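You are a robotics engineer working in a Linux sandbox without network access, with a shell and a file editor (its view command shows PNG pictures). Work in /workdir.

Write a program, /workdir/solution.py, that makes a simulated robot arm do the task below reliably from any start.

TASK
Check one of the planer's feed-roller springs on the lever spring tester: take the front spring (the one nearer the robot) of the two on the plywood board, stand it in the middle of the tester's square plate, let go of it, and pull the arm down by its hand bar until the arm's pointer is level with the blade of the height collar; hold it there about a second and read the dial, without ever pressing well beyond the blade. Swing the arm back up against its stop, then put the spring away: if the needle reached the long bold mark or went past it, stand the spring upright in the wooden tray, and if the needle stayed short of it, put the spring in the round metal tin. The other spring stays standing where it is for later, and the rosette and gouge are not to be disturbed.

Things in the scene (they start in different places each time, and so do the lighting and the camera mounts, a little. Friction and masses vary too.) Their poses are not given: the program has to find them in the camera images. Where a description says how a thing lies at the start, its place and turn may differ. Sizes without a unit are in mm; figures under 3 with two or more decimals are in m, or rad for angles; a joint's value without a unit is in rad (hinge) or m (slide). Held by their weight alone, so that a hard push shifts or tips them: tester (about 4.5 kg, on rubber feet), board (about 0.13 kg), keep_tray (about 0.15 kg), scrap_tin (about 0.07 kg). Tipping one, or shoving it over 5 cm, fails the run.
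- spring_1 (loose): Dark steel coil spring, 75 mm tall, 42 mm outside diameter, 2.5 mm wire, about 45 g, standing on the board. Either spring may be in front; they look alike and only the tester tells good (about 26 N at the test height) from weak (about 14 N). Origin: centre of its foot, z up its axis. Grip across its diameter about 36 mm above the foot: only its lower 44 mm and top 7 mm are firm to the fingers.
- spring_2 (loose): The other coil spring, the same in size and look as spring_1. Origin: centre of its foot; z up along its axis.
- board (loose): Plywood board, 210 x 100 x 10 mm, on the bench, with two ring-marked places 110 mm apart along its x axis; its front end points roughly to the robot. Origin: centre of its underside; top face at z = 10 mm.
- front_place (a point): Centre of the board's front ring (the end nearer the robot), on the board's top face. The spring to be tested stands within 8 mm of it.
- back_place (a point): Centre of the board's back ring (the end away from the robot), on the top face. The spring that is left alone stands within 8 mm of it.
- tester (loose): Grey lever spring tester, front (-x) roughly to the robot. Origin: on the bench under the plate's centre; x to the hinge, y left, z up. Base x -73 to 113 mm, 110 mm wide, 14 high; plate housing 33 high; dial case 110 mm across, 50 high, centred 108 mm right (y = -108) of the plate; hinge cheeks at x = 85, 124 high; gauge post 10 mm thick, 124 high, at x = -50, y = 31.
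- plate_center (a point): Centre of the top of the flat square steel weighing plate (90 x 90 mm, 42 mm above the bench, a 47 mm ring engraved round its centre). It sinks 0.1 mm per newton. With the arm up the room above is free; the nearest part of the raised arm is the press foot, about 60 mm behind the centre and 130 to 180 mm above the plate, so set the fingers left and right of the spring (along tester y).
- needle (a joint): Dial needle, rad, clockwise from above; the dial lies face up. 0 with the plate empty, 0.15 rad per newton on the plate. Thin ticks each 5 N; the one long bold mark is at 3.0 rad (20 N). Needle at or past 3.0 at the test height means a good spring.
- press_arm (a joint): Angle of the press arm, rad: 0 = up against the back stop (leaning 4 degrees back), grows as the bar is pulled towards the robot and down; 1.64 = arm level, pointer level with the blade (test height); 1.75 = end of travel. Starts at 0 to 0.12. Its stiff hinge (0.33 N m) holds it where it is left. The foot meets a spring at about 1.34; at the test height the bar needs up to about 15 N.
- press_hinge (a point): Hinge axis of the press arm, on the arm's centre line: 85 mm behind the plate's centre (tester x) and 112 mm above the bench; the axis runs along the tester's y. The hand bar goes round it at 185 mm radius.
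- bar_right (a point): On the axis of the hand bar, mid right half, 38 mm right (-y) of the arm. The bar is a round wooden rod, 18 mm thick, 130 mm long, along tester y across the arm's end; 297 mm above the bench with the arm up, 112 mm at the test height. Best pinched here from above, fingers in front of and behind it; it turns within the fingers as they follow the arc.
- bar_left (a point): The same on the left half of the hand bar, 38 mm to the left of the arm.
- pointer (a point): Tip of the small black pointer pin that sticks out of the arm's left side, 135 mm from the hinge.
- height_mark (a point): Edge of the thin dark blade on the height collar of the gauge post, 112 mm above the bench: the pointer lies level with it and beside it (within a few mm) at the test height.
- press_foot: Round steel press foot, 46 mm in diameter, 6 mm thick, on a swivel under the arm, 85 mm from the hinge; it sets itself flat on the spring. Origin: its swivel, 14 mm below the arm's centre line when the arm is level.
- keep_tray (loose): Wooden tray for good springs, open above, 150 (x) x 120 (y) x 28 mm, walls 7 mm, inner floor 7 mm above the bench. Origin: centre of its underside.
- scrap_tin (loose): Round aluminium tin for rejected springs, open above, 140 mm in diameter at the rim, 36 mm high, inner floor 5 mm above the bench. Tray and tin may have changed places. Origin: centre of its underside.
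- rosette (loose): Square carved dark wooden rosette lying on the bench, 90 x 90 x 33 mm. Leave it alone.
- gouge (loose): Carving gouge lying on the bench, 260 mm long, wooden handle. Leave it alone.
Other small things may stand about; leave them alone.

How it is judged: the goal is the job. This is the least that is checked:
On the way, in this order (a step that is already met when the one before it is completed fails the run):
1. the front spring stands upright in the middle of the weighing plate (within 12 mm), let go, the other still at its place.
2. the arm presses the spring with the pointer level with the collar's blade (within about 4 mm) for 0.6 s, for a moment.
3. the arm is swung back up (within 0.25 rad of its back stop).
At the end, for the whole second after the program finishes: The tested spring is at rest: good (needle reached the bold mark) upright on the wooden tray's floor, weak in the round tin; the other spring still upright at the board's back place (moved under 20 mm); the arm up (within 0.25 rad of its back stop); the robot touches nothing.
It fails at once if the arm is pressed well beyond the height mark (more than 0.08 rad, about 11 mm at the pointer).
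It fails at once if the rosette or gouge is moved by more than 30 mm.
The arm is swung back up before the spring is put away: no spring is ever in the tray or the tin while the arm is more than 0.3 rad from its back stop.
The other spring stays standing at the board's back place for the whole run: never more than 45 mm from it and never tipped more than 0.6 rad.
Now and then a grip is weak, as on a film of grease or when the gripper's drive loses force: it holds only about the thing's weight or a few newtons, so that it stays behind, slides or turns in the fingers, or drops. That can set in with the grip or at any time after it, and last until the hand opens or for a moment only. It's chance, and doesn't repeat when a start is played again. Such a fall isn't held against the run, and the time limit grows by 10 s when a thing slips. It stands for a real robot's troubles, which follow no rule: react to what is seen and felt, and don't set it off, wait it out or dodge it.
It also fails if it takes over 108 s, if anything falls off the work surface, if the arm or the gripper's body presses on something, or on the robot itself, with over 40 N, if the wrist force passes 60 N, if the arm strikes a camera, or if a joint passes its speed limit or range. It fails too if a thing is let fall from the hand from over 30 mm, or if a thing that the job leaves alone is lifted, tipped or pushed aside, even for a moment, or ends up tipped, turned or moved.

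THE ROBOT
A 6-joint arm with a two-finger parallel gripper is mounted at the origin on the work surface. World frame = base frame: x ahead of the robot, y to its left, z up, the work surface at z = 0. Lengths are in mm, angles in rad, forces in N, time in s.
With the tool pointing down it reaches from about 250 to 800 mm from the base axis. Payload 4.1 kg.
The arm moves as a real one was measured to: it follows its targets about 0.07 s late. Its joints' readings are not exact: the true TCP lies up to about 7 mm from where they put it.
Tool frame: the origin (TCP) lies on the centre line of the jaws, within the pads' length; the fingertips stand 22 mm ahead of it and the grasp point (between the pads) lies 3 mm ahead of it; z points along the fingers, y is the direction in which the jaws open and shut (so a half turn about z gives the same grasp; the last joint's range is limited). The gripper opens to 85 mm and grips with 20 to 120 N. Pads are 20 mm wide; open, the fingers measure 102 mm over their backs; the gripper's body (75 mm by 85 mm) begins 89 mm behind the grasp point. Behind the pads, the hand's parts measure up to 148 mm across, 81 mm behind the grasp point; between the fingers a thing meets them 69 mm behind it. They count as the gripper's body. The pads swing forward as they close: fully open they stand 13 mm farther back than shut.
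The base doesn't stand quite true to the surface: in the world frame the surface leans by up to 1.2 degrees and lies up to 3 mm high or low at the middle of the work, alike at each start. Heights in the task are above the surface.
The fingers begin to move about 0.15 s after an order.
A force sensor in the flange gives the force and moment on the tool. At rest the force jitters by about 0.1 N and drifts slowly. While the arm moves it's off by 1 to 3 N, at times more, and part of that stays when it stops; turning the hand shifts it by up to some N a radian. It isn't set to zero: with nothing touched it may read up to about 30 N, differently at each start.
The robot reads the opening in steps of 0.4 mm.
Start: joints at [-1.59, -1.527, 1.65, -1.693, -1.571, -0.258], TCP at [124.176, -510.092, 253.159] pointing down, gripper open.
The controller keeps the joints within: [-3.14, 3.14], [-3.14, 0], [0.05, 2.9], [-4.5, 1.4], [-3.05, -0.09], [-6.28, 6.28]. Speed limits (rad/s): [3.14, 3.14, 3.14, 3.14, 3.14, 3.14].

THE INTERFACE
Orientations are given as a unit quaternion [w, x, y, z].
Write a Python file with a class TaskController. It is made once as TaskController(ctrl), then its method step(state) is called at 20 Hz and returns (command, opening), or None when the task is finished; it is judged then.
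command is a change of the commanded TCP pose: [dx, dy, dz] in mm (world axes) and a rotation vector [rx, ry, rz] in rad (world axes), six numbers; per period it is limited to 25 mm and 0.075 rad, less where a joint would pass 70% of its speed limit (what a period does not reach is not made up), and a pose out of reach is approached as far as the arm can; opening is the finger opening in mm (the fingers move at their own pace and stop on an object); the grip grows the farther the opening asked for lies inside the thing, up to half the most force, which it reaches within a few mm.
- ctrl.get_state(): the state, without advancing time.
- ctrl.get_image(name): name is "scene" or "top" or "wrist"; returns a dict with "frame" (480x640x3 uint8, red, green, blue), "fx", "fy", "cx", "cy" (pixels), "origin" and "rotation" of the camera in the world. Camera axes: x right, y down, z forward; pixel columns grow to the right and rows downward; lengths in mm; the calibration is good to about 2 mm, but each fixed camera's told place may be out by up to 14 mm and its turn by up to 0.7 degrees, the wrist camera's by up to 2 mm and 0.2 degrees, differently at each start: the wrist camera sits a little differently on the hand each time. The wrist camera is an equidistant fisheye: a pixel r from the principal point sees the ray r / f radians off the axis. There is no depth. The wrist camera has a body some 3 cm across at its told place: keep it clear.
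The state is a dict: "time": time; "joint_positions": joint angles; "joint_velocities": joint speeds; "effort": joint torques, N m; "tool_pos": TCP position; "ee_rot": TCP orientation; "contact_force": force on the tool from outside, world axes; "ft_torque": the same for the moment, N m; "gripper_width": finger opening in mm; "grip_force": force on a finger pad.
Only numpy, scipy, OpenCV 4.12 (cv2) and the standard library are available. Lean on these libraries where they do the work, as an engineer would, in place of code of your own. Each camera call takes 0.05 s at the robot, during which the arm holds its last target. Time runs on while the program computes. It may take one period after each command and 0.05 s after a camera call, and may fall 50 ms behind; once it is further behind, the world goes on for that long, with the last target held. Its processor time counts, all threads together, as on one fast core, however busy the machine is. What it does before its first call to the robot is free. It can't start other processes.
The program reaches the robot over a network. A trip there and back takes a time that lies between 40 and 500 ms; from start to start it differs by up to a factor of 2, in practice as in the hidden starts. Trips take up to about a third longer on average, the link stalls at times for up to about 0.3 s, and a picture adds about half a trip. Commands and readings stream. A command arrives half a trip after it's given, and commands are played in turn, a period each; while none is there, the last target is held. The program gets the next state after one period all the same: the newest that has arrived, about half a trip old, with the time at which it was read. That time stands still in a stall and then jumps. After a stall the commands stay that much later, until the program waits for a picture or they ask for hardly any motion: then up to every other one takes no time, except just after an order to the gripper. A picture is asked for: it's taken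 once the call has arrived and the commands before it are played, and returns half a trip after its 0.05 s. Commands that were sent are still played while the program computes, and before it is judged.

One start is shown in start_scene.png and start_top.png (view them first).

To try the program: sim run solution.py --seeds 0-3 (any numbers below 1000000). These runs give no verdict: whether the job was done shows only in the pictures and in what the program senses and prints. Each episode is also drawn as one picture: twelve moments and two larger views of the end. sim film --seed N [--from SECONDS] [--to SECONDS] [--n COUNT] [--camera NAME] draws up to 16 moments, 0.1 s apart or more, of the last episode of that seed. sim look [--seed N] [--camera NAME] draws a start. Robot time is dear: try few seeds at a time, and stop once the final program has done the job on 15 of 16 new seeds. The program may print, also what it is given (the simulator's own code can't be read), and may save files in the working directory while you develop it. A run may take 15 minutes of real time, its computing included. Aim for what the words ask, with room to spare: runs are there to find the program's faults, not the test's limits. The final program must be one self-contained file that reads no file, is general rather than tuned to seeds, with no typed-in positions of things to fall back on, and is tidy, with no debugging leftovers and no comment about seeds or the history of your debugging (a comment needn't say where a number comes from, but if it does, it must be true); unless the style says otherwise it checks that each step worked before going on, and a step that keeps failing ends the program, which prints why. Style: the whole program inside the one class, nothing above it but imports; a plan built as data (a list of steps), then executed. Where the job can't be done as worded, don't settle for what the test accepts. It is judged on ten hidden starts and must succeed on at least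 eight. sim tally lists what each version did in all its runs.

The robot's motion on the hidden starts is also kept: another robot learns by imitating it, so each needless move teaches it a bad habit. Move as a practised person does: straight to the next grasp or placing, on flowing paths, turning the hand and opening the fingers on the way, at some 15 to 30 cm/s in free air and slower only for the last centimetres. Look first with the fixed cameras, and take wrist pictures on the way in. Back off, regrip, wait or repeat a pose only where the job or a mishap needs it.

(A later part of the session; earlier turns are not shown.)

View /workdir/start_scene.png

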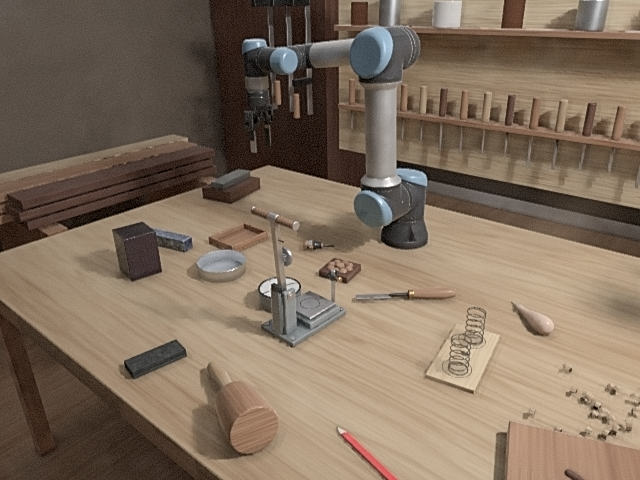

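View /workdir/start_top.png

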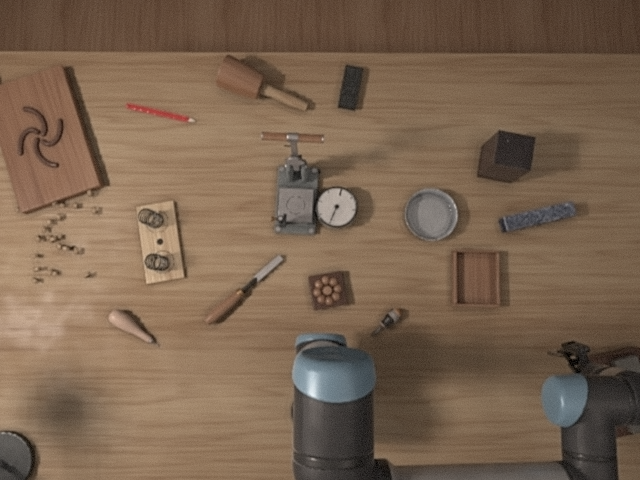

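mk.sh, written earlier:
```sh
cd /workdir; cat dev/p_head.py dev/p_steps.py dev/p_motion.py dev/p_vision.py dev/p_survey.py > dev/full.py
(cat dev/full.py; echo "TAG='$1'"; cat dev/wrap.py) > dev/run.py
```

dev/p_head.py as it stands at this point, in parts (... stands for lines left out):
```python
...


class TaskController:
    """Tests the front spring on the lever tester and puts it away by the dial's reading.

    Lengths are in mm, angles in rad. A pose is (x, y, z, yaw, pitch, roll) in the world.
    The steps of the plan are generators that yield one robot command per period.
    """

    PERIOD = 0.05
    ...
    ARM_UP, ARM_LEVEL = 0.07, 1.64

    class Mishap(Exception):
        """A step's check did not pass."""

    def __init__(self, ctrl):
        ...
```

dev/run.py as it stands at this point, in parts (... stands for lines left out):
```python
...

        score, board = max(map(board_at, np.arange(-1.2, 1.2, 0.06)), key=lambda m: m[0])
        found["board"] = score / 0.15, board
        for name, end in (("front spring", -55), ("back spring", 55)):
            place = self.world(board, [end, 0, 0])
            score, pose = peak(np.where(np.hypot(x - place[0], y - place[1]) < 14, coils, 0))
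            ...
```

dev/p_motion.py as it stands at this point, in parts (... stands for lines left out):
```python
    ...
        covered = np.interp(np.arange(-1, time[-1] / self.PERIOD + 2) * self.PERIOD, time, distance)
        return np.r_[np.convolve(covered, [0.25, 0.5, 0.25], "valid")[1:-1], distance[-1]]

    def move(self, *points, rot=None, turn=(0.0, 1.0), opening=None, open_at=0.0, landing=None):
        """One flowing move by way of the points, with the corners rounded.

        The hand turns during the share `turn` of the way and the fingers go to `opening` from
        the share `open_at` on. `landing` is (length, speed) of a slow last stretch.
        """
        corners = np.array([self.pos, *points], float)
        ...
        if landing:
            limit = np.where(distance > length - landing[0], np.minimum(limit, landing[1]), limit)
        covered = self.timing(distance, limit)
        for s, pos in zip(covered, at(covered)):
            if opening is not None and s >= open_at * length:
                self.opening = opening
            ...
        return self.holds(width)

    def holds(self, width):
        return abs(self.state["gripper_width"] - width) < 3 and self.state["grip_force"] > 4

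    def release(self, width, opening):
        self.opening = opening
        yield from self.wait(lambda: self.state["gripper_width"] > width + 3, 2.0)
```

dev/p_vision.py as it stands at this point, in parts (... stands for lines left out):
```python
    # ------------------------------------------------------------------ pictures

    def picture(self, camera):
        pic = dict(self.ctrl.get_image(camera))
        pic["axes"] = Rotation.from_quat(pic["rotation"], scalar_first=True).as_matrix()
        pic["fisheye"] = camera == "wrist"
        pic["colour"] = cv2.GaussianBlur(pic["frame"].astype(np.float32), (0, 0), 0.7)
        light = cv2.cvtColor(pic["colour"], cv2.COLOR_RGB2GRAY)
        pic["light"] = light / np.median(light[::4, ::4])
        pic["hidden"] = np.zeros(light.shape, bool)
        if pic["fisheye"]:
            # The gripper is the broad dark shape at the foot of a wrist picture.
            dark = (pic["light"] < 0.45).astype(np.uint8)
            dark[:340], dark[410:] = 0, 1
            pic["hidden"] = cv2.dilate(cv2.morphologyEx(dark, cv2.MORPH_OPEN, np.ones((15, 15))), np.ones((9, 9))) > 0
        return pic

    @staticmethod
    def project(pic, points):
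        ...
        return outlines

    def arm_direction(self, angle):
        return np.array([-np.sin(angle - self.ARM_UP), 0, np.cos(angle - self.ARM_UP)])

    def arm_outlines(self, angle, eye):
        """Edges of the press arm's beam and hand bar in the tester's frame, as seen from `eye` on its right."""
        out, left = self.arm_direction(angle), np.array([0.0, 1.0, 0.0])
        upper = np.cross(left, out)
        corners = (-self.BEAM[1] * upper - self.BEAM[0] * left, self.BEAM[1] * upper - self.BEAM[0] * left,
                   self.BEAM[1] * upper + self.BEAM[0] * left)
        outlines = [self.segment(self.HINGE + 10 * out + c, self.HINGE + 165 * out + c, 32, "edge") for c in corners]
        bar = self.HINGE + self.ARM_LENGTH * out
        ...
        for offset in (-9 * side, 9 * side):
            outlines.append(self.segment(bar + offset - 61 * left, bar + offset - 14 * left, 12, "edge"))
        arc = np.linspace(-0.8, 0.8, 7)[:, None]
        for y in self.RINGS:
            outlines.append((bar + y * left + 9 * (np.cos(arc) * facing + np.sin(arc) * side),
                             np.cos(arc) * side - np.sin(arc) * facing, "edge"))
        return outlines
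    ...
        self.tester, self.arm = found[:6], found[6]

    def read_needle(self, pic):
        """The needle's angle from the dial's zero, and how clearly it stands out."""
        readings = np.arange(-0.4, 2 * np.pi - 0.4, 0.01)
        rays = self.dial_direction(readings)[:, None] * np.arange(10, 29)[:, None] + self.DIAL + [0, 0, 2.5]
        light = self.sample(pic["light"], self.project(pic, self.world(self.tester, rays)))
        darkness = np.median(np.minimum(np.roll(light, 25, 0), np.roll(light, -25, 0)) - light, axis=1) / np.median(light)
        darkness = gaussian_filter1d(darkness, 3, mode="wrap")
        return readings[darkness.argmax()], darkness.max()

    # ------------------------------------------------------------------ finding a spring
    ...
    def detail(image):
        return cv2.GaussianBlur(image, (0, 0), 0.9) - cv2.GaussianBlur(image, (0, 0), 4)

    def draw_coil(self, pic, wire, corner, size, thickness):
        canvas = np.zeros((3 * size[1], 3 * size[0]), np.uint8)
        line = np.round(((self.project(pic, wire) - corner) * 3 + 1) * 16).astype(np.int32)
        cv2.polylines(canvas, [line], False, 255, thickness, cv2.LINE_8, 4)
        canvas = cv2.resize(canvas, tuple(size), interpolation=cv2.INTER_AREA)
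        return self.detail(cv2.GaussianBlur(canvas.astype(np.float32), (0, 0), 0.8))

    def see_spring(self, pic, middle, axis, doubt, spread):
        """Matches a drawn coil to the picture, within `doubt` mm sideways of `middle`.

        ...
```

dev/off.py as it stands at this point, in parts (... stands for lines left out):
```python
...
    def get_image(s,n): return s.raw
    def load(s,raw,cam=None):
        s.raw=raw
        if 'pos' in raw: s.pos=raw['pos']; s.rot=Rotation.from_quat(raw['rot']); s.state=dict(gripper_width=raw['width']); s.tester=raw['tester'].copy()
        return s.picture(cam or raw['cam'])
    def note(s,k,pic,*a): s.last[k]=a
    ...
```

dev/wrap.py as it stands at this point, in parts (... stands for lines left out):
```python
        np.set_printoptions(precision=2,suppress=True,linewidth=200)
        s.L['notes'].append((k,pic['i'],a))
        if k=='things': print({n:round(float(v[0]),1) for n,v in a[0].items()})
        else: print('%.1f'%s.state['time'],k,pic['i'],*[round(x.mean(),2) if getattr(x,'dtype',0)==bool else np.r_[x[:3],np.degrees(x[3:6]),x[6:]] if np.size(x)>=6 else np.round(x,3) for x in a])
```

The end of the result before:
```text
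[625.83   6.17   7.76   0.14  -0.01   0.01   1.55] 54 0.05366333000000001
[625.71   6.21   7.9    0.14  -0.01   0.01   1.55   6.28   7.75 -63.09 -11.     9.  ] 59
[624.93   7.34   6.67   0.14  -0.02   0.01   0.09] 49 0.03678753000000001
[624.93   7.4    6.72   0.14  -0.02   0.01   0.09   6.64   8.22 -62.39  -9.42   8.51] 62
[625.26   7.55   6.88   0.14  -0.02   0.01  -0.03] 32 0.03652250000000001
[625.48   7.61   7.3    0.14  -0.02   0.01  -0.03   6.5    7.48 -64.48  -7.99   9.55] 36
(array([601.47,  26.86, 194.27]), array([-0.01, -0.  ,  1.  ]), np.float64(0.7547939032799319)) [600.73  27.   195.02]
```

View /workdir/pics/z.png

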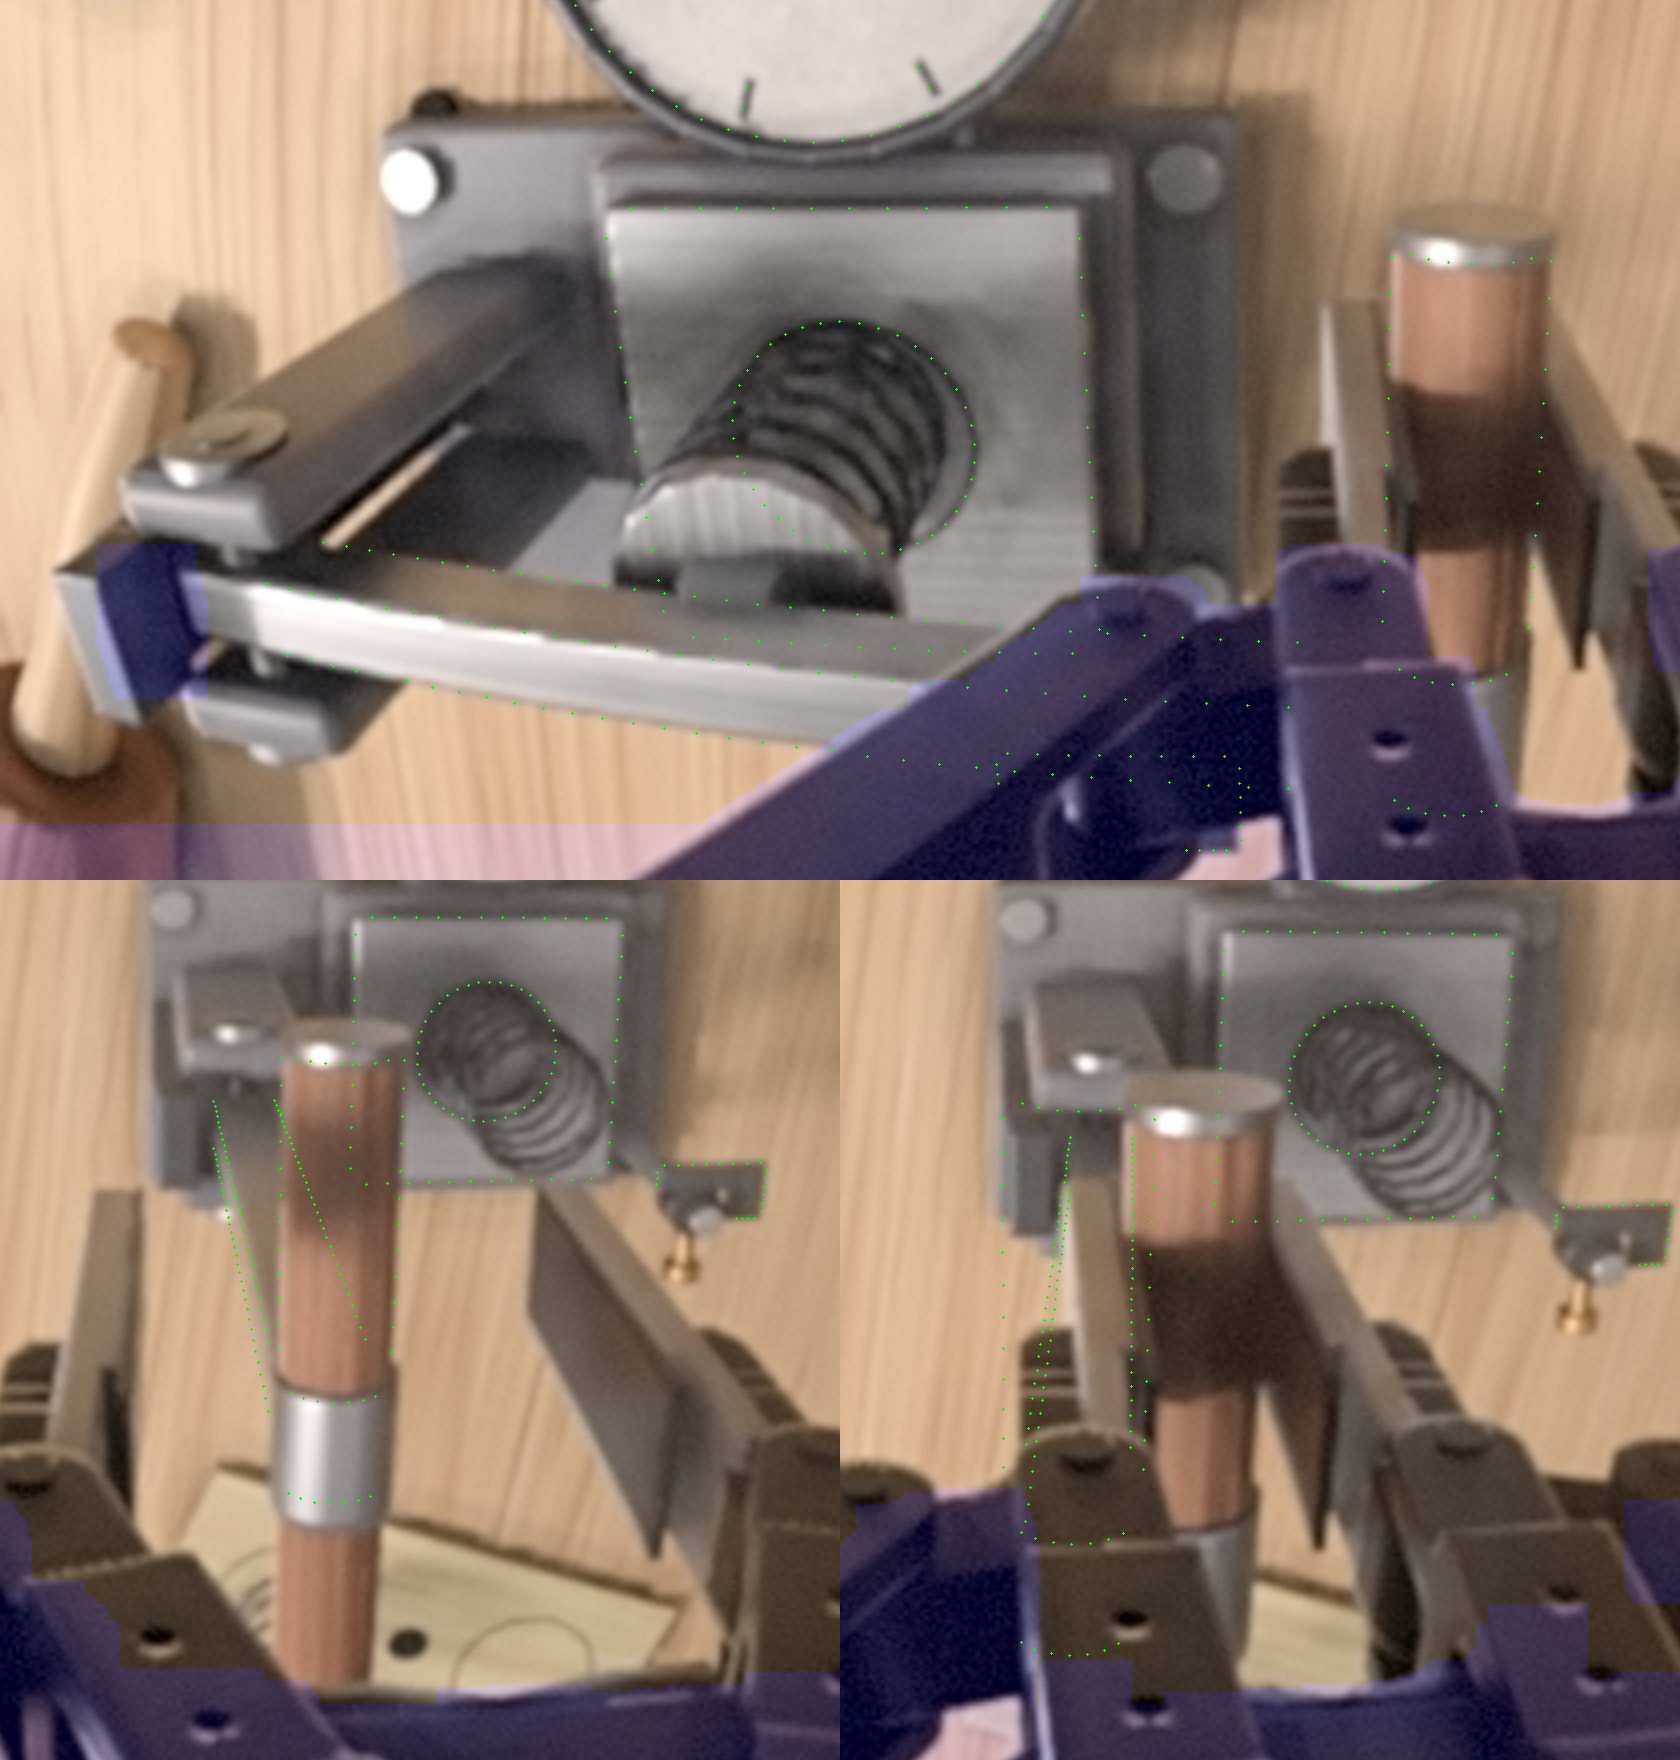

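```bash
cd /workdir; cat > dev/p_head.py <<'E'
import cv2
import numpy as np
from scipy.ndimage import gaussian_filter1d, maximum_filter, median_filter
from scipy.optimize import least_squares
from scipy.spatial.transform import Rotation


class TaskController:
    """Tests the front spring on the lever tester and puts it away by the dial's reading.

    Lengths are in mm, angles in rad. A pose is (x, y, z, yaw, pitch, roll) in the world, and a
    spring is (middle, axis). The plan's steps are generators that yield one command per period.
    """

    PERIOD = 0.05
    SPEED, ACCELERATION, TURN_RATE = 290.0, 750.0, 1.4
    ATTEMPTS = 4
    UP = np.array([0.0, 0.0, 1.0])

    SPRING_HALF, SPRING_WIDTH = 37.5, 42.0
    CARRY_HEIGHT = 185.0
    GOOD_MATCH = 0.42

    # In the tester's frame. The dial's zero is a direction about z; readings run clockwise from it.
    PLATE = np.array([0.0, 0.0, 42.0])
    DIAL = np.array([0.0, -108.0, 47.0])
    DIAL_ZERO, BOLD_MARK, DIAL_PER_NEWTON, SINK_PER_NEWTON = 2.79, 3.0, 0.15, 0.1
    HINGE = np.array([85.0, 0.0, 112.0])
    ARM_LENGTH, BAR_WIDTH, BAR_GRIP_Y = 185.0, 18.0, -38.0
    ARM_STOP, ARM_PLUMB, ARM_UNLOADED, ARM_LEVEL = 0.0, 0.07, 1.3, 1.64

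    # The gripper's outline in the wrist picture at openings of 16 and 85 mm, in pixels.
    GRIPPER_OUTLINE = np.array([
        [(130, 480), (140, 415), (268, 338), (316, 332), (328, 272), (347, 272), (354, 345), (358, 396), (388, 396),
         (392, 365), (382, 320), (381, 272), (394, 272), (428, 330), (470, 335), (630, 395), (640, 480)],
        [(90, 480), (120, 420), (148, 358), (218, 345), (260, 280), (281, 280), (268, 375), (338, 405), (478, 398),
         (484, 380), (438, 315), (440, 278), (460, 278), (530, 342), (595, 345), (700, 440), (700, 480)]])

    class Mishap(Exception):
        """A step's check did not pass."""

    def __init__(self, ctrl):
        cv2.setNumThreads(1)
        self.ctrl = ctrl
        self.state = ctrl.get_state()
        self.pos = np.array(self.state["tool_pos"], float)
        self.rot = Rotation.from_quat(self.state["ee_rot"], scalar_first=True)
        self.opening = 85.0
        self.resting_force = np.array(self.state["contact_force"], float)
        self.things = {}            # poses seen from above
        self.tester = None          # the tester's pose, refined by wrist pictures
        self.aligned = False        # whether a wrist picture has corrected the view from above
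        self.spring = None          # where the loose spring is; None when it has to be looked for
        self.jaw_error = 0.0        # where the wrist camera sees the middle of the jaws, along tool y
        self.arm = self.ARM_PLUMB   # the press arm's angle
        self.hold = None            # how the hand holds the bar, while it does
        self.good = None

        # Each step: what it does, how, and the step to go back to after a mishap.
        plan = [
            ("look over the bench", self.survey, "look over the bench"),
            ("pick up the front spring", self.pick_spring, "pick up the front spring"),
            ("stand it on the plate", self.stand_on_plate, "pick up the front spring"),
            ("check it on the way to the bar", self.check_on_plate, "pick up the front spring"),
            ("press to the blade and read the dial", self.press, "press to the blade and read the dial"),
            ("swing the arm up", self.swing_up, "swing the arm up"),
            ("pick up the tested spring", self.pick_tested_spring, "pick up the tested spring"),
            ("put it away", self.put_away, "pick up the tested spring"),
        ]
        self.commands = self.execute(plan)

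    def step(self, state):
        self.state = state
        return next(self.commands, None)

    def execute(self, plan):
        names = [name for name, _, _ in plan]
        failures = dict.fromkeys(names, 0)
        index = 0
        while index < len(plan):
            name, action, again = plan[index]
            try:
                yield from action() or ()
                index += 1
            except self.Mishap as mishap:
                failures[name] += 1
                if failures[name] == self.ATTEMPTS:
                    print(f"Giving up, could not {name}: {mishap}.")
                    return
                print(f"Mishap in '{name}': {mishap}.")
                index = names.index(again)
        print("Done: the spring is in the", "tray." if self.good else "tin.")

E
cat > dev/p_steps.py <<'E'
    # ------------------------------------------------------------------ steps with the spring

    def survey(self):
        self.things = self.find_things(self.picture("top"))
        self.tester = self.things["tester"].copy()
        self.spring = self.things["front spring"][:3] + (10 + self.SPRING_HALF) * self.UP, self.UP

    def pick_spring(self):
        """Takes the spring upright in the fingers, from wherever it is."""
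        if self.spring is None:
            yield from self.search_spring()
        if self.spring[1][2] < 0.9:
            yield from self.grasp_spring()
            yield from self.stand_on_board()
        yield from self.grasp_spring()

    def pick_tested_spring(self):
        if self.spring is None:
            yield from self.search_spring()
        if not self.is_put_away():
            yield from self.pick_spring()

    def grasp_spring(self):
        (middle, axis), self.spring = self.spring, None
        rot = self.choose_grasp(middle, axis)
        look = middle + rot.apply([25, -8, -100])
        yield from self.travel(look, rot, fingers=[(0, 85)])
        doubt, spread = (10, (4, 0.02)) if self.aligned else (32, (7, 0.015))
        seen, axis, match = self.see_spring(self.picture("wrist"), middle, axis, doubt,
                                            spread if axis[2] > 0.99 else (5, 0.1))
        if match < self.GOOD_MATCH:
            raise self.Mishap("the spring is not where it was expected")
        if not self.aligned:
            self.align(seen - middle)
        grasp = seen + rot.apply([0, -self.jaw_error, 0 if axis[2] > 0.9 else -5])
        yield from self.move(grasp + rot.apply([0, 0, -85]), grasp, landing=(10, 80),
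                             fingers=[(0, 64), (0.96, self.SPRING_WIDTH - 10)])
        if not (yield from self.grip(self.SPRING_WIDTH)):
            raise self.Mishap("the fingers missed the spring")
        self.in_hand = rot.inv().apply(seen - grasp), rot.inv().apply(axis)

    def stand_on_plate(self):
        yield from self.carry(self.world(self.tester, [-20, 25, self.CARRY_HEIGHT]))
        pic = self.picture("wrist")
        self.see_tester(pic, 18)
        self.align(self.world(self.tester, self.DIAL) - self.world(self.things["tester"], self.DIAL))
        self.see_held_spring(pic)
        yield from self.set_upright(self.world(self.tester, self.PLATE), 2.5)

    def check_on_plate(self):
        (middle, axis), self.spring = self.spring, None
        pic = yield from self.look_at_bar()
        middle, axis, match = self.see_spring(pic, middle, axis, 14, (1.5, 0.015))
        if match < 0.7 * self.GOOD_MATCH:
            raise self.Mishap("the spring does not stand on the plate")
        self.spring = middle, axis
        off_centre = np.linalg.norm(self.local(self.tester, middle)[:2])
        if off_centre > 8:
            raise self.Mishap(f"the spring stands {off_centre:.0f} mm off the plate's middle")

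    def put_away(self):
        if self.spring is not None:
            return
        home, depth = (self.things["tray"], 7) if self.good else (self.things["tin"], 5)
        floor = np.r_[home[:2], self.bench_height(home) + depth]
        yield from self.carry(floor + 100 * self.UP)
        self.see_held_spring(self.picture("wrist"))
        if self.good:
            yield from self.set_upright(floor, 4)
        else:
            yield from self.set_down(floor, 4)
        yield from self.move(self.pos + 115 * self.UP, fingers=[(0.5, 85)])
        middle, axis, match = self.see_spring(self.picture("wrist"), *self.spring, 10, (4, 0.02))
        self.spring = middle, axis
        if match < self.GOOD_MATCH:
            yield from self.search_spring()
        if not self.is_put_away():
            raise self.Mishap("the spring is not in its place")

    def is_put_away(self):
        middle, axis = self.spring
        if self.good:
            return axis[2] > 0.97 and np.all(abs(self.local(self.things["tray"], middle)[:2]) < (58, 43))
        return np.linalg.norm(middle[:2] - self.things["tin"][:2]) < 55

    def carry(self, target, rot=None):
        """Takes the held spring to the target, by default turning the camera to the robot's side."""
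        if rot is None:
            x, y, _ = self.rot.apply([1, 0, 0])
            rot = Rotation.from_euler("z", self.tester[3] + np.pi - np.arctan2(y, x)) * self.rot
        yield from self.travel(target, rot, holding=self.SPRING_WIDTH)

    def set_upright(self, place, margin):
        if self.rot.apply(self.in_hand[1])[2] < 0.97:
            yield from self.stand_on_board()
            raise self.Mishap("the spring turned in the fingers")
        yield from self.set_down(place, margin)

    def stand_on_board(self):
        """Stands a spring that is held askew on the board's front place, tilting the hand to suit."""
        board = self.things["board"]
        place = np.r_[self.world(board, [-60, 0, 0])[:2], self.bench_height(board) + 10]
        upright = Rotation.align_vectors(self.UP, self.rot.apply(self.in_hand[1]))[0] * self.rot
        turns = [Rotation.from_euler("z", a) * upright for a in np.arange(24) * np.pi / 12]
        usual = self.hand_down(board[3] + np.pi)
        rot = self.clearest(place + self.SPRING_HALF * self.UP, turns, usual)
        yield from self.carry(place + 150 * self.UP, rot)
        self.see_held_spring(self.picture("wrist"))
        yield from self.set_down(place, 5)
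        yield from self.move(self.pos + self.rot.apply([0, 0, -75]))

    def set_down(self, place, margin):
        """Lowers the held spring to `margin` above the place, feels for the touch and lets go."""
        middle, axis = self.rot.apply(self.in_hand)
        lowest = self.SPRING_HALF * axis[2] + 0.5 * self.SPRING_WIDTH * np.hypot(*axis[:2])
        stands = axis[2] > 0.9
        foot = middle - np.r_[self.SPRING_HALF * axis[:2] * stands, lowest]
        target = place - foot + margin * self.UP
        above = np.r_[target[:2], max(target[2], self.pos[2] - 20)]
        yield from self.move(above, target, landing=(8, 55), holding=self.SPRING_WIDTH)
        while self.pos[2] > target[2] - margin - 8:
            if self.push()[2] > 3.5:
                yield self.command(np.r_[self.pos[:2], self.state["tool_pos"][2]])
                break
            yield self.command(self.pos - 10 * self.PERIOD * self.UP)
        yield from self.release(self.SPRING_WIDTH, 58)
        self.spring = (place + self.SPRING_HALF * self.UP, self.UP) if stands else (place + lowest * self.UP, axis)

    def search_spring(self):
        """Looks for a spring that got away: first from about here, then over the rest of the work."""
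        here = self.local(self.tester, self.pos)
        stations = [self.world(self.tester, [min(here[0], 0) - 25, here[1], max(here[2], 200)])]
        stations += [self.world(self.tester, [x, y, 330]) for x, y in ((-60, 0), (-40, 250), (-40, -300), (-200, 0))]
        for station in stations:
            yield from self.travel(station, self.hand_down(self.tester[3] + np.pi), fingers=[(0.2, 85)])
            self.spring = self.spot_spring(self.picture("wrist"))
            # A spring that rolls is followed until it is seen twice in the same place.
            for _ in range(6):
                if self.spring is None:
                    break
                before, self.spring = self.spring, self.spot_spring(self.picture("wrist"), self.spring)
                if self.spring is not None and np.linalg.norm(self.spring[0] - before[0]) < 3:
                    return
        self.spring = None
        raise self.Mishap("the spring is nowhere to be seen")

    # ------------------------------------------------------------------ steps with the press arm

    def bar_point(self, angle, longer=0.0, sideways=0.0):
        return self.HINGE + (self.ARM_LENGTH + longer) * self.arm_direction(angle) + [0, self.BAR_GRIP_Y + sideways, 0]

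    def look_at_bar(self, doubt=0.1):
        """Brings the open fingers above the hand bar and measures the arm's angle from there."""
        above = self.world(self.tester, self.bar_point(self.arm) + 45 * self.UP)
        rot = self.hand_down(self.tester[3] - np.pi / 2)
        if self.pos[2] < above[2] - 100:
            via = self.world(self.tester, [(0, 0, 170), (-40, -20, 345)])
            yield from self.move(*via, above, rot=rot, turn=(0.17, 1), fingers=[(0.3, 54)])
        else:
            yield from self.move(above, rot=rot)
        pic = self.picture("wrist")
        self.see_arm(pic, np.arange(max(self.arm - doubt, -0.02), self.arm + doubt, 0.008))
        return pic

    def take_bar(self):
        """Pinches the bar; a grip that has failed is first eased and given up."""
        if self.hold is not None:
            if self.holds(self.BAR_WIDTH) and self.hold["angle"] > self.ARM_UNLOADED:
                yield from self.swing(self.ARM_UNLOADED)
            self.arm = self.hold["angle"]
            yield from self.release(self.BAR_WIDTH, 54)
            self.hold = None
            yield from self.look_at_bar(0.5)
        rot = self.hand_down(self.tester[3] - np.pi / 2)
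        frame = self.tester + np.r_[rot.apply([0, -self.jaw_error, -2]), 0, 0, 0]
        self.hold = {"frame": frame, "angle": self.arm, "give": np.zeros(2)}
        grasp = self.world(frame, self.bar_point(self.arm))
        yield from self.move(grasp + 32 * self.UP, grasp, rot=rot, turn=(0, 0.6), landing=(8, 80),
                             fingers=[(0.8, self.BAR_WIDTH - 5)])
        if not (yield from self.grip(self.BAR_WIDTH)):
            raise self.Mishap("the fingers missed the bar")

    def swing(self, angle, landing=(15, 60)):
        """Leads the bar along its arc, giving way to forces along the arm and along the bar."""
        hold, start = self.hold, self.hold["angle"]
        distance = np.linspace(0, abs(angle - start) * self.ARM_LENGTH + 1e-3, 200)
        limit = np.where(distance > distance[-1] - landing[0], landing[1], 160)
        for covered in self.timing(distance, limit):
            force = self.push() @ self.axes(hold["frame"])
            if not self.holds(self.BAR_WIDTH):
                raise self.Mishap("the bar slipped out of the fingers")
            if np.linalg.norm(force) > 42 and angle > start:
                raise self.Mishap("the arm resists too much")
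            strain = np.array([force @ self.arm_direction(hold["angle"]), force[1]])
            hold["give"] += 0.25 * self.PERIOD * (strain - np.clip(strain, -4, 4))
            hold["angle"] = start + (angle - start) * covered / distance[-1]
            yield self.command(self.world(hold["frame"], self.bar_point(hold["angle"], *hold["give"])))

    def press(self):
        """Pulls the arm down to just short of level, then levels it by what the camera measures."""
        yield from self.take_bar()
        yield from self.swing(self.ARM_LEVEL - 0.02, landing=(35, 75))
        reading = self.read_tester()
        for _ in range(4):
            lag = self.hold["angle"] - self.arm
            if lag > 0.1:
                raise self.Mishap("the bar slides in the fingers")
            if abs(self.arm - self.ARM_LEVEL) > 0.008:
                # The bar rolls up the pads a little as it turns, so the hand goes a little farther.
                yield from self.swing(self.hold["angle"] + 1.07 * (self.ARM_LEVEL - self.arm))
                reading = self.read_tester()
            if abs(self.arm - self.ARM_LEVEL) < 0.012:
                yield from self.wait(lambda: False, 0.55)
                reading = self.read_tester()
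                if abs(self.arm - self.ARM_LEVEL) < 0.015:
                    break
        else:
            raise self.Mishap("the pointer does not stay level with the blade")
        force = reading / self.DIAL_PER_NEWTON
        if force < 5:
            raise self.Mishap("the dial shows no spring under the foot")
        self.good = reading >= self.BOLD_MARK
        print(f"The dial shows {force:.1f} N with the arm at {self.arm:.3f}: a {'good' if self.good else 'weak'} spring.")

    def read_tester(self):
        """Measures the arm's angle while the bar is held low, and returns the needle's."""
        pic = self.picture("wrist")
        sunk = max(self.read_needle(pic), 0) / self.DIAL_PER_NEWTON * self.SINK_PER_NEWTON
        self.see_arm(pic, self.hold["angle"] + np.arange(-0.3, 0.06, 0.008), sunk)
        return self.read_needle(pic)

    def swing_up(self):
        if self.hold is None or not self.holds(self.BAR_WIDTH):
            yield from self.take_bar()
        yield from self.swing(self.ARM_STOP, landing=(8, 50))
        yield from self.wait(self.has_arrived, 1.0)
        if not self.holds(self.BAR_WIDTH):
            raise self.Mishap("the bar slipped out of the fingers")
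        yield from self.release(self.BAR_WIDTH, 54)
        self.arm, self.hold = self.ARM_STOP, None

    # ------------------------------------------------------------------ the lie of the land

    def align(self, shift):
        """Moves all that was seen from above by the error that a wrist picture shows in it."""
        for pose in self.things.values():
            pose[:3] += shift
        if not self.aligned:
            self.tester[:3] += shift
        self.aligned = True

    def bench_height(self, point):
        normal = self.axes(self.tester)[:, 2]
        return self.tester[2] - (point[:2] - self.tester[:2]) @ normal[:2] / normal[2]

    def floor_height(self, point):
        """The height of what a spring would rest on at this spot."""
        point = np.r_[point[:2], self.tester[2]]
        tester, board, tray, tin = (self.local(pose, point)[:2] for pose in
                                    (self.tester, self.things["board"], self.things["tray"], self.things["tin"]))
        levels = ((np.all(abs(tester) < 47), self.PLATE[2]), (np.linalg.norm(tester - self.DIAL[:2]) < 55, 50),
                  (np.all(abs(tester - (20, 0)) < (93, 55)), 14), (np.all(abs(board) < (105, 50)), 10),
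                  (np.all(abs(tray) < (75, 60)), 7), (np.linalg.norm(tin) < 70, 5))
        return self.bench_height(point) + next((height for inside, height in levels if inside), 0)

    def obstacles(self):
        """Points on the tester with its arm up, the other spring, and the rims of tray and tin."""
        def block(*ranges):
            grid = np.meshgrid(*(np.linspace(a, b, int(b - a) // 12 + 2) for a, b in ranges))
            return np.reshape(grid, (3, -1)).T

        def ring(centre, radius):
            return self.circle(centre, radius, 40, None)[0]

        tester = [block((-73, 113), (-55, 55), (14, 14)), block((-48, 48), (-48, 48), (42, 42)),
                  block((70, 105), (-25, 25), (14, 124)), block((-72, -38), (18, 55), (100, 124)),
                  block((-55, -45), (26, 36), (14, 100)), block((56, 100), (-23, 23), (172, 222)),
                  block((70, 105), (-8, 8), (124, 297)), block((68, 107), (-65, 65), (288, 306)),
                  ring([*self.DIAL[:2], 50], 55), ring([*self.DIAL[:2], 50], 30)]
        tray = block((-75, 75), (-60, 60), (28, 28))
        tray = tray[np.any(abs(tray[:, :2]) > (70, 55), axis=1)]
        other = np.vstack([ring([0, 0, z], 21) for z in range(10, 90, 15)])
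        return np.vstack([self.world(self.tester, np.vstack(tester)), self.world(self.things["tray"], tray),
                          self.world(self.things["tin"], ring([0, 0, 36], 70)),
                          self.world(self.things["back spring"], other)])

    def clearest(self, grasp, choices, usual):
        """Of the hand's turns that leave room around it at `grasp`, the one nearest the usual."""
        points = self.obstacles() - grasp
        points = points[np.linalg.norm(points, axis=1) < 320]
        # Boxes (centre, half size) in the tool frame: fingers, linkage, body with wrist, camera.
        boxes = np.array([[(0, 0, -15), (11, 42, 30)], [(0, 0, -65), (19, 72, 22)],
                          [(0, 0, -190), (39, 45, 104)], [(74, -24, -166), (18, 18, 18)]])

        def merit(rot):
            gaps = abs(rot.inv().apply(points)[:, None] - boxes[:, 0]) - boxes[:, 1]
            return gaps.max(axis=2).min(initial=10) - 4 * (rot * usual.inv()).magnitude()

        return max(choices, key=merit)

    def choose_grasp(self, middle, axis):
        """A standing spring is taken from above, a lying one slantwise so that it can be turned up."""
        usual = self.hand_down(self.tester[3] + np.pi)
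        if axis[2] > 0.9:
            choices = [self.hand_down(self.tester[3] + np.pi + a) * Rotation.from_euler("y", -lean)
                       for a in np.arange(-6, 7) * np.pi / 12 for lean in (0, 0.25)]
        else:
            choices = [self.hand_down(np.arctan2(axis[1], axis[0]) + a) * Rotation.from_euler("y", lean)
                       for a in (0, np.pi) for lean in (0.55, 0.75)]
        return self.clearest(middle, choices, usual)

    def travel(self, target, rot, **options):
        """Moves to a pose above the work: up from where the hand is, and round the raised press arm."""
        start, end = self.local(self.tester, [self.pos, target])
        height = self.CARRY_HEIGHT if max(start[1], end[1]) > 15 else 140
        via = []
        turn = (0.0, 1.0)
        if start[2] > 270 and start[0] > 40 and abs(start[1]) < 80:
            via += [(*start[:2], 350), (-45, start[1] / 2, 350)]
            turn = (0.07, 0.85)
        elif start[2] < height - 50 and np.linalg.norm(end[:2] - start[:2]) > 50:
            via.append((*start[:2], height + 10))
            turn = (0.2, 1.0)
        for gate in np.sign(end[1] - start[1]) * np.array([-125, 125]):
            if min(start[1], end[1]) < gate < max(start[1], end[1]):
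                x = start[0] + (end[0] - start[0]) * (gate - start[1]) / (end[1] - start[1])
                if x > 0:
                    via.append((-5, gate, max(height, min(start[2], end[2]))))
        via = list(self.world(self.tester, np.reshape(via, (-1, 3))))
        halfway = ((via[-1] if via else self.pos) + target) / 2
        if np.linalg.norm(target - self.pos) > 550:
            halfway[:2] *= max(1, 400 / np.linalg.norm(halfway[:2]))
            via.append(np.r_[halfway[:2], max(halfway[2], 225)])
        yield from self.move(*via, target, rot=rot, turn=turn, **options)

E
python3 - <<'E'
s=open('dev/p_motion.py').read()
s=s.replace("opening=None, open_at=0.0, landing=None):","fingers=(), landing=None, holding=None):")
s=s.replace('''The hand turns during the share `turn` of the way and the fingers go to `opening` from
        the share `open_at` on. `landing` is (length, speed) of a slow last stretch.''','''The hand turns during the share `turn` of the way, `fingers` lists (share, opening), and
        `landing` is (length, speed) of a slow last stretch. The move stops with a mishap if the
        hand meets something or loses the thing of width `holding`.''')
a=s.index("        for s, pos in zip(covered"); b=s.index("    def wait(")
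s=s[:a]+'''
        def go(s):
            return self.command(at([s])[0], Rotation.from_rotvec(twist * turned(s)) * start)

        strain = np.linalg.norm(self.push())
        for before, s in zip(np.r_[0, covered], covered):
            if holding and not self.holds(holding):
                for share in (0.7, 1.1, 1.25):
                    yield go(min(before + share * (s - before), length))
                raise self.Mishap("the spring slipped out of the fingers")
            if np.linalg.norm(self.push()) > strain + 28:
                self.state["time"]
                yield self.command(self.state["tool_pos"] + 4 * self.push() / np.linalg.norm(self.push()))
                raise self.Mishap("the hand met something")
            for share, opening in fingers:
                if s >= share * length:
                    self.opening = opening
            yield go(s)

    def push(self):
        """The force on the hand, less what the sensor read when the hand last rested free."""
        return self.state["contact_force"] - self.resting_force

    def has_arrived(self):
        return np.linalg.norm(self.state["tool_pos"] - self.pos) < 3

'''.replace('                self.state["time"]\n','')+s[b:]
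a=s.index("    def grip(")
s=s[:a]+'''    def grip(self, width):
        """Waits for the closing fingers; returns whether they stopped on a thing of this width."""
        yield from self.wait(lambda: self.state["gripper_width"] < width + 3 and self.state["grip_force"] > 10
                             or self.state["gripper_width"] < width - 4, 1.2)
        return self.holds(width)

    def holds(self, width):
        return abs(self.state["gripper_width"] - width) < 4

    def release(self, width, opening):
        self.opening = opening
        if not (yield from self.wait(lambda: self.state["gripper_width"] > width + 3, 2.5)):
            raise self.Mishap("the fingers do not open")

'''
open('dev/p_motion.py','w').write(s)

s=open('dev/p_vision.py').read()
a=s.index('        pic["hidden"] = np.zeros'); b=s.index("        return pic\n")
s=s[:a]+'''        hidden = np.zeros(light.shape, np.uint8)
        if pic["fisheye"]:
            shut, wide = self.GRIPPER_OUTLINE
            cv2.fillPoly(hidden, [(shut + (wide - shut) * (max(self.opening, 16) - 16) / 69).astype(np.int32)], 1)
        pic["hidden"] = hidden > 0
        if self.hold is None:
            self.state = self.ctrl.get_state()
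            self.resting_force = np.array(self.state["contact_force"], float)
'''+s[b:]
s=s.replace("max(self.opening, 16)","self.state[\"gripper_width\"]")
s=s.replace('''        if self.hold is None:
            self.state = self.ctrl.get_state()
            self.resting_force = np.array(self.state["contact_force"], float)
''','')
s=s.replace('''get_image(camera))
''','''get_image(camera))
        self.state = self.ctrl.get_state()
        if self.hold is None:
            self.resting_force = np.array(self.state["contact_force"], float)
''')
s=s.replace('''(-self.BEAM[1] * upper - self.BEAM[0] * left, self.BEAM[1] * upper - self.BEAM[0] * left,
                   self.BEAM[1] * upper + self.BEAM[0] * left)''','''(-8 * upper - 6.2 * left, 8 * upper - 6.2 * left, 8 * upper + 6.2 * left)''')
s=s.replace("for y in self.RINGS:","for y, radius in ((-62.7, 9), (-11.5, 9.5), (11.5, 10)):").replace("y * left + 9 * (","y * left + radius * (")
s=s.replace("angle - self.ARM_UP","angle - self.ARM_PLUMB")
s=s.replace("""from the dial's zero, and how clearly it stands out.""","""from the dial's zero.""").replace("        return readings[darkness.argmax()], darkness.max()","""        if darkness.max() < 0.1:
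            raise self.Mishap("the needle is not to be seen")
        return readings[darkness.argmax()]""")
a=s.index("    def see_spring(")
s=s[:a]+'''    def wire_map(self, pic):
        """Fine dark detail in the picture and where it is not hidden, both with a margin all round."""
        if "wire" not in pic:
            dark = np.clip(-self.detail(np.log(pic["colour"][..., 0] + 40)), -0.2, 0.2)
            pic["wire"] = np.pad(dark * ~pic["hidden"], self.MARGIN), np.pad(~pic["hidden"], self.MARGIN)
        return pic["wire"]

    def crop(self, image, corner, size):
        x, y = np.maximum(corner + self.MARGIN, 0)
        return image[y:y + size[1], x:x + size[0]]

    def coil_window(self, pic, middle, axis):
        """Corner and size of the patch that the coil fills, and the pixels per mm there."""
        pixels = self.project(pic, self.coil(middle, axis, 0))
        corner = pixels.min(axis=0).astype(int) - 10
        return corner, pixels.max(axis=0).astype(int) + 10 - corner, pic["fx"] / np.linalg.norm(middle - pic["origin"])

    def slide_coil(self, pic, middle, axis, phase, doubt):
        """Slides a drawn coil sideways by up to `doubt` mm: (score, middle, phase) of the best match."""
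        corner, size, scale = window = self.coil_window(pic, middle, axis)
        reach = int(doubt * scale) + 1
        area = self.crop(self.wire_map(pic)[0], corner - reach, size + 2 * reach)
        if area.shape[::-1] != tuple(size + 2 * reach):
            return 0.0, middle, phase
        drawn = self.draw_coil(pic, self.coil(middle, axis, phase), *window)
        _, score, _, (x, y) = cv2.minMaxLoc(cv2.matchTemplate(area, drawn, cv2.TM_CCORR))
        score /= np.linalg.norm(drawn) * np.linalg.norm(area[y:y + size[1], x:x + size[0]]) + 1e-9
        slopes = self.project(pic, middle + np.eye(3)[:2]) - self.project(pic, middle)
        return score, middle + [*np.linalg.solve(slopes.T, [x - reach, y - reach]), 0], phase

    def see_spring(self, pic, middle, axis, doubt, spread):
        """Matches a drawn coil to the picture, within `doubt` mm sideways of `middle`.

        `spread` is how far height and lean may differ from the guess. Returns the spring's
        middle, its axis and the match's correlation.
        """
        phases = np.arange(8) * np.pi / 4
        if doubt > 8:
            _, middle, _ = max((self.slide_coil(pic, middle, axis, p, doubt) for p in phases[::2]), key=lambda m: m[0])
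        sight = (middle - pic["origin"]) / (middle - pic["origin"])[2]
        score, middle, phase = max((self.slide_coil(pic, middle + k * spread[0] * sight, axis, p, 5)
                                    for p in phases for k in (-1, 0, 1)), key=lambda m: m[0])
        if score <= 0:
            return middle, axis, 0.0
        window = self.coil_window(pic, middle, axis)
        dark, visible = (self.crop(image, *window[:2]) for image in self.wire_map(pic))
        seen = dark[visible] / np.linalg.norm(dark[visible])
        leans = np.linalg.svd(axis[None])[2][1:]

        def spring(x):
            leaning = axis + x[4:] @ leans * 0.03
            return middle + x[:3] * [1, 1, 0] + 3 * x[2] * sight, leaning / np.linalg.norm(leaning), phase + 0.4 * x[3]

        def misfit(x):
            drawn = self.draw_coil(pic, self.coil(*spring(x)), *window)[visible]
            return np.r_[drawn / (np.linalg.norm(drawn) + 1e-9) - seen,
                         0.05 * x[2] * 3 / spread[0], 0.05 * x[4:] * 0.03 / spread[1]]

        def slopes(x):
            return np.column_stack([(misfit(x + d) - misfit(x - d)) / 0.6 for d in 0.3 * np.eye(6)])

        fit = least_squares(misfit, np.zeros(6), slopes, max_nfev=8, ftol=2e-3)
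        middle, axis, phase = spring(fit.x)
        self.note("spring", pic, middle, axis, phase, 1 - fit.cost)
        return middle, axis * np.copysign(1, axis[2]), 1 - fit.cost

    def best_spring(self, pic, guesses, doubt, spread):
        """Tries many guesses (middle, axis) quickly and the most promising ones with care."""
        tried = [(*self.slide_coil(pic, middle, axis, phase, doubt)[:2], axis)
                 for middle, axis in guesses for phase in np.arange(3) * 2 * np.pi / 3]
        tried.sort(key=lambda m: -m[0])
        return max((self.see_spring(pic, middle, axis, 5, spread) for _, middle, axis in tried[:5]), key=lambda m: m[2])

    def see_held_spring(self, pic):
        """Measures how the spring sits in the fingers, where it may have slid or turned."""
        middle, axis = self.rot.apply(self.in_hand)
        found = self.see_spring(pic, self.pos + middle, axis, 5, (5, 0.15))
        if found[2] < 0.62:
            jaws = self.rot.apply([0, 1, 0])
            guesses = [(self.pos + middle - slid * self.UP, Rotation.from_rotvec(turn * jaws).apply(axis))
                       for slid in range(0, 45, 10) for turn in np.arange(-8, 9) * 0.18]
            found = max(found, self.best_spring(pic, guesses, 15, (5, 0.15)), key=lambda m: m[2])
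        if found[2] > self.GOOD_MATCH:
            self.in_hand = self.rot.inv().apply([found[0] - self.pos, found[1]])
            self.jaw_error = np.clip(self.in_hand[0][1], -3, 3)

    def spot_spring(self, pic, last=None):
        """Finds the loose spring, standing or lying, anywhere in a wrist picture; None if it is not there."""
        if last is not None:
            middle, axis, match = self.see_spring(pic, *last, 5, (3, 0.05))
            if match > self.GOOD_MATCH:
                return middle, axis
        wire = cv2.morphologyEx(np.log(pic["colour"][..., 0] + 40), cv2.MORPH_BLACKHAT, np.ones((7, 7)))
        density = cv2.GaussianBlur(np.clip(wire - 0.08, 0, 0.25) * ~pic["hidden"], (0, 0), 13)
        rows, columns = np.nonzero((density == maximum_filter(density, 41)) & (density > 0.01))
        other = self.things["back spring"][:3] + (10 + self.SPRING_HALF) * self.UP
        stances = [(self.SPRING_HALF, self.UP)]
        stances += [(self.SPRING_WIDTH / 2, np.array([np.cos(a), np.sin(a), 0])) for a in np.arange(16) * np.pi / 16]
        best = None, None, self.GOOD_MATCH
        for k in np.argsort(-density[rows, columns])[:10]:
            x, y = (columns[k] - pic["cx"]) / pic["fx"], (rows[k] - pic["cy"]) / pic["fy"]
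            off_axis = np.hypot(x, y)
            ray = pic["axes"] @ np.r_[np.sinc(off_axis / np.pi) * np.array([x, y]), np.cos(off_axis)]

            def at_height(z):
                return pic["origin"] + ray * (z - pic["origin"][2]) / ray[2]

            if ray[2] > -0.5 or np.linalg.norm(at_height(other[2]) - other) < 30:
                continue
            floor = self.floor_height(at_height(self.floor_height(at_height(50)) + 30))
            found = self.best_spring(pic, [(at_height(floor + h), axis) for h, axis in stances], 22, (6, 0.12))
            if found[2] > best[2] and np.linalg.norm(found[0] - other) > 30:
                best = found
            if best[2] > 0.6:
                break
        return None if best[0] is None else best[:2]

'''
s=s.replace("corner, size, thickness):","corner, size, scale):").replace("255, thickness, cv2","255, max(1, round(3 * 2.5 * scale)), cv2")
open('dev/p_vision.py','w').write(s)
s=open('dev/p_head.py').read()
s=s.replace("    GOOD_MATCH = 0.42\n","    GOOD_MATCH = 0.42\n    MARGIN = 200\n").replace("        self.jaw_error = 0.0 ","        self.in_hand = None         # the held spring in the tool frame\n        self.jaw_error = 0.0 ")
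open('dev/p_head.py','w').write(s)
s=open('dev/off.py').read()
s=s.replace("s.last={}","s.last={}; s.hold=None; s.state=dict(gripper_width=85,contact_force=0)\n    def get_state(s): return s.state").replace("dict(gripper_width=raw['width'])","dict(gripper_width=raw['width'],contact_force=0)")
open('dev/off.py','w').write(s)
s=open('dev/wrap.py').read()
s=s.replace("round(x.mean(),2) if","(int(x.sum()),len(x)) if").replace("np.degrees(x[3:6]),x[6:]]","np.degrees(x[3:6]),x[6:]*100]")
s+='''    def release(s,w,o):
        if w>30: print('release: dz to expected %.1f push %.1f'%(s.state['tool_pos'][2]-s.exp,s.push()[2]))
        yield from Base.release(s,w,o)
    def set_down(s,place,m):
        s.exp=place[2]+37.5-s.rot.apply(s.in_hand[0])[2]; print('in hand',np.ravel(s.in_hand))
        yield from Base.set_down(s,place,m)
    def read_tester(s):
        r=Base.read_tester(s); print('  hand %.3f arm %.3f needle %.2f'%(s.hold['angle'],s.arm,r),s.hold['give'],s.push()@s.axes(s.tester)); return r
'''
open('dev/wrap.py','w').write(s)
E
sh dev/mk.sh b; sim run dev/run.py --seeds 0-1
```

```text
seed 0: ran (30.75 s, 1.0 s of it while the program computed)
  peaks (forces smoothed over 0.04 s; joint_speed as a share of its limit): {'wrist_N': 44.38, 'joint_speed': 0.52}
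  printed:
    /workdir/data/r_b_76799.pkl
    {'tester': 5.1, 'tin': 1.8, 'tray': 2.6, 'board': 2.6, 'front spring': 2.6, 'back spring': 2.5}
    4.4 spring 1 [512.02 321.06  55.59] [-0.01 -0.01  1.  ] 5.001 0.809
    7.4 tester 2 [591.57 107.5    8.49  -4.44  -0.69   0.81] (122, 186)
    7.4 spring 2 [573.02 135.57 194.29] [-0.  0.  1.] 5.219 0.873
    in hand [ 1.13  1.3  -1.2   0.    0.   -1.  ]
    release: dz to expected -0.9 push 7.7
    11.7 arm 3 [592.18 108.96   7.5   -4.28  -0.74   0.84   9.04] (170, 327) (49, 141)
    11.7 spring 3 [591.89 104.23  89.43] [-0.02 -0.    1.  ] 4.773 0.767
    15.2 arm 4 [592.31 107.76   8.64  -4.59  -0.63   1.14 155.39] (126, 327) (28, 141)
      hand 1.620 arm 1.554 needle 1.56 [ 0.9  -1.17] [-12.66  -6.66  11.86]
    15.9 arm 5 [592.25 107.73   8.86  -4.55  -0.57   1.2  165.28] (128, 327) (26, 141)
      hand 1.712 arm 1.653 needle 2.28 [ 1.75 -1.45] [-11.29  -5.11  11.27]
    16.4 arm 6 [592.2  107.9    9.09  -4.55  -0.67   1.36 164.6 ] (123, 327) (26, 141)
      hand 1.698 arm 1.646 needle 2.26 [ 2.  -1.5] [-6.33 -4.36  5.97]
    17.2 arm 7 [592.48 107.82   9.04  -4.58  -0.93   1.36 164.  ] (125, 327) (21, 141)
      hand 1.698 arm 1.640 needle 2.22 [ 2.  -1.5] [-6.25 -4.69  6.2 ]
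    The dial shows 14.8 N with the arm at 1.640: a weak spring.
    22.4 spring 8 [592.05 104.01  87.45] [-0. -0.  1.] 5.211 0.709
    26.3 spring 9 [ 376.23 -269.26  101.6 ] [-0.01 -0.    1.  ] 5.309 0.865
    in hand [-0.49  1.57  0.03  0.01 -0.   -1.  ]
    release: dz to expected 4.4 push 26.8
    29.3 spring 10 [ 375.22 -273.61   39.47] [-0.01 -0.    1.  ] 5.023 0.874
    Done: the spring is in the tin.
seed 1: ran (28.82 s, 0.95 s of it while the program computed)
  peaks (forces smoothed over 0.04 s; joint_speed as a share of its limit): {'wrist_N': 25.93, 'joint_speed': 0.49}
  printed:
    /workdir/data/r_b_49274.pkl
    {'tester': 3.8, 'tin': 1.8, 'tray': 3.0, 'board': 3.2, 'front spring': 3.9, 'back spring': 3.3}
    4.2 spring 1 [539.34 268.14  55.55] [-0.   -0.01  1.  ] 0.363 0.788
    7.4 tester 2 [623.71   3.52   6.01   7.63  -0.71   0.17] (118, 186)
    7.4 spring 2 [601.32  27.8  193.83] [-0.01  0.    1.  ] 0.728 0.824
    in hand [ 0.35  0.19 -0.78  0.01  0.   -1.  ]
    release: dz to expected 0.8 push 5.8
    11.3 arm 3 [625.03   7.35   6.86   7.93  -0.88   0.46   9.23] (179, 327) (57, 141)
    11.3 spring 3 [625.44   3.83  85.35] [-0.02  0.01  1.  ] 5.65 0.602
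    14.6 arm 4 [625.54   6.15   7.62   8.01  -0.83   0.84 155.56] (126, 327) (51, 141)
      hand 1.620 arm 1.556 needle 2.86 [ 1.16 -0.63] [-12.18  -4.94  14.81]
    15.3 arm 5 [625.27   6.37   8.21   8.1   -0.61   1.01 165.3 ] (129, 327) (49, 141)
      hand 1.710 arm 1.653 needle 4.19 [ 2.07 -0.68] [-12.73  -3.37  16.68]
    15.7 arm 6 [625.17   6.23   8.15   8.07  -0.62   1.03 164.85] (106, 327) (40, 141)
      hand 1.696 arm 1.648 needle 4.14 [ 2.36 -0.68] [-8.01 -5.05 11.18]
    16.6 arm 7 [624.91   6.24   8.29   8.18  -0.48   1.06 164.43] (131, 327) (51, 141)
      hand 1.696 arm 1.644 needle 4.07 [ 2.36 -0.68] [-7.89 -4.87 10.92]
    The dial shows 27.1 N with the arm at 1.644: a good spring.
    21.5 spring 8 [624.67   1.72  81.35] [-0.02  0.01  1.  ] -0.0 0.624
    24.6 spring 9 [ 466.17 -248.9   114.84] [-0.  0.  1.] 0.911 0.636
    in hand [ 0.47 -1.1  -5.4   0.    0.   -1.  ]
    release: dz to expected 0.0 push 18.9
    27.4 spring 10 [ 464.95 -249.52   46.88] [-0.  0.  1.] 0.052 0.776
    Done: the spring is in the tray.
seed 0 drawn, picture: /workdir/pics/film_23_0.png
seed 1 drawn, picture: /workdir/pics/film_23_1.png
2 run
```

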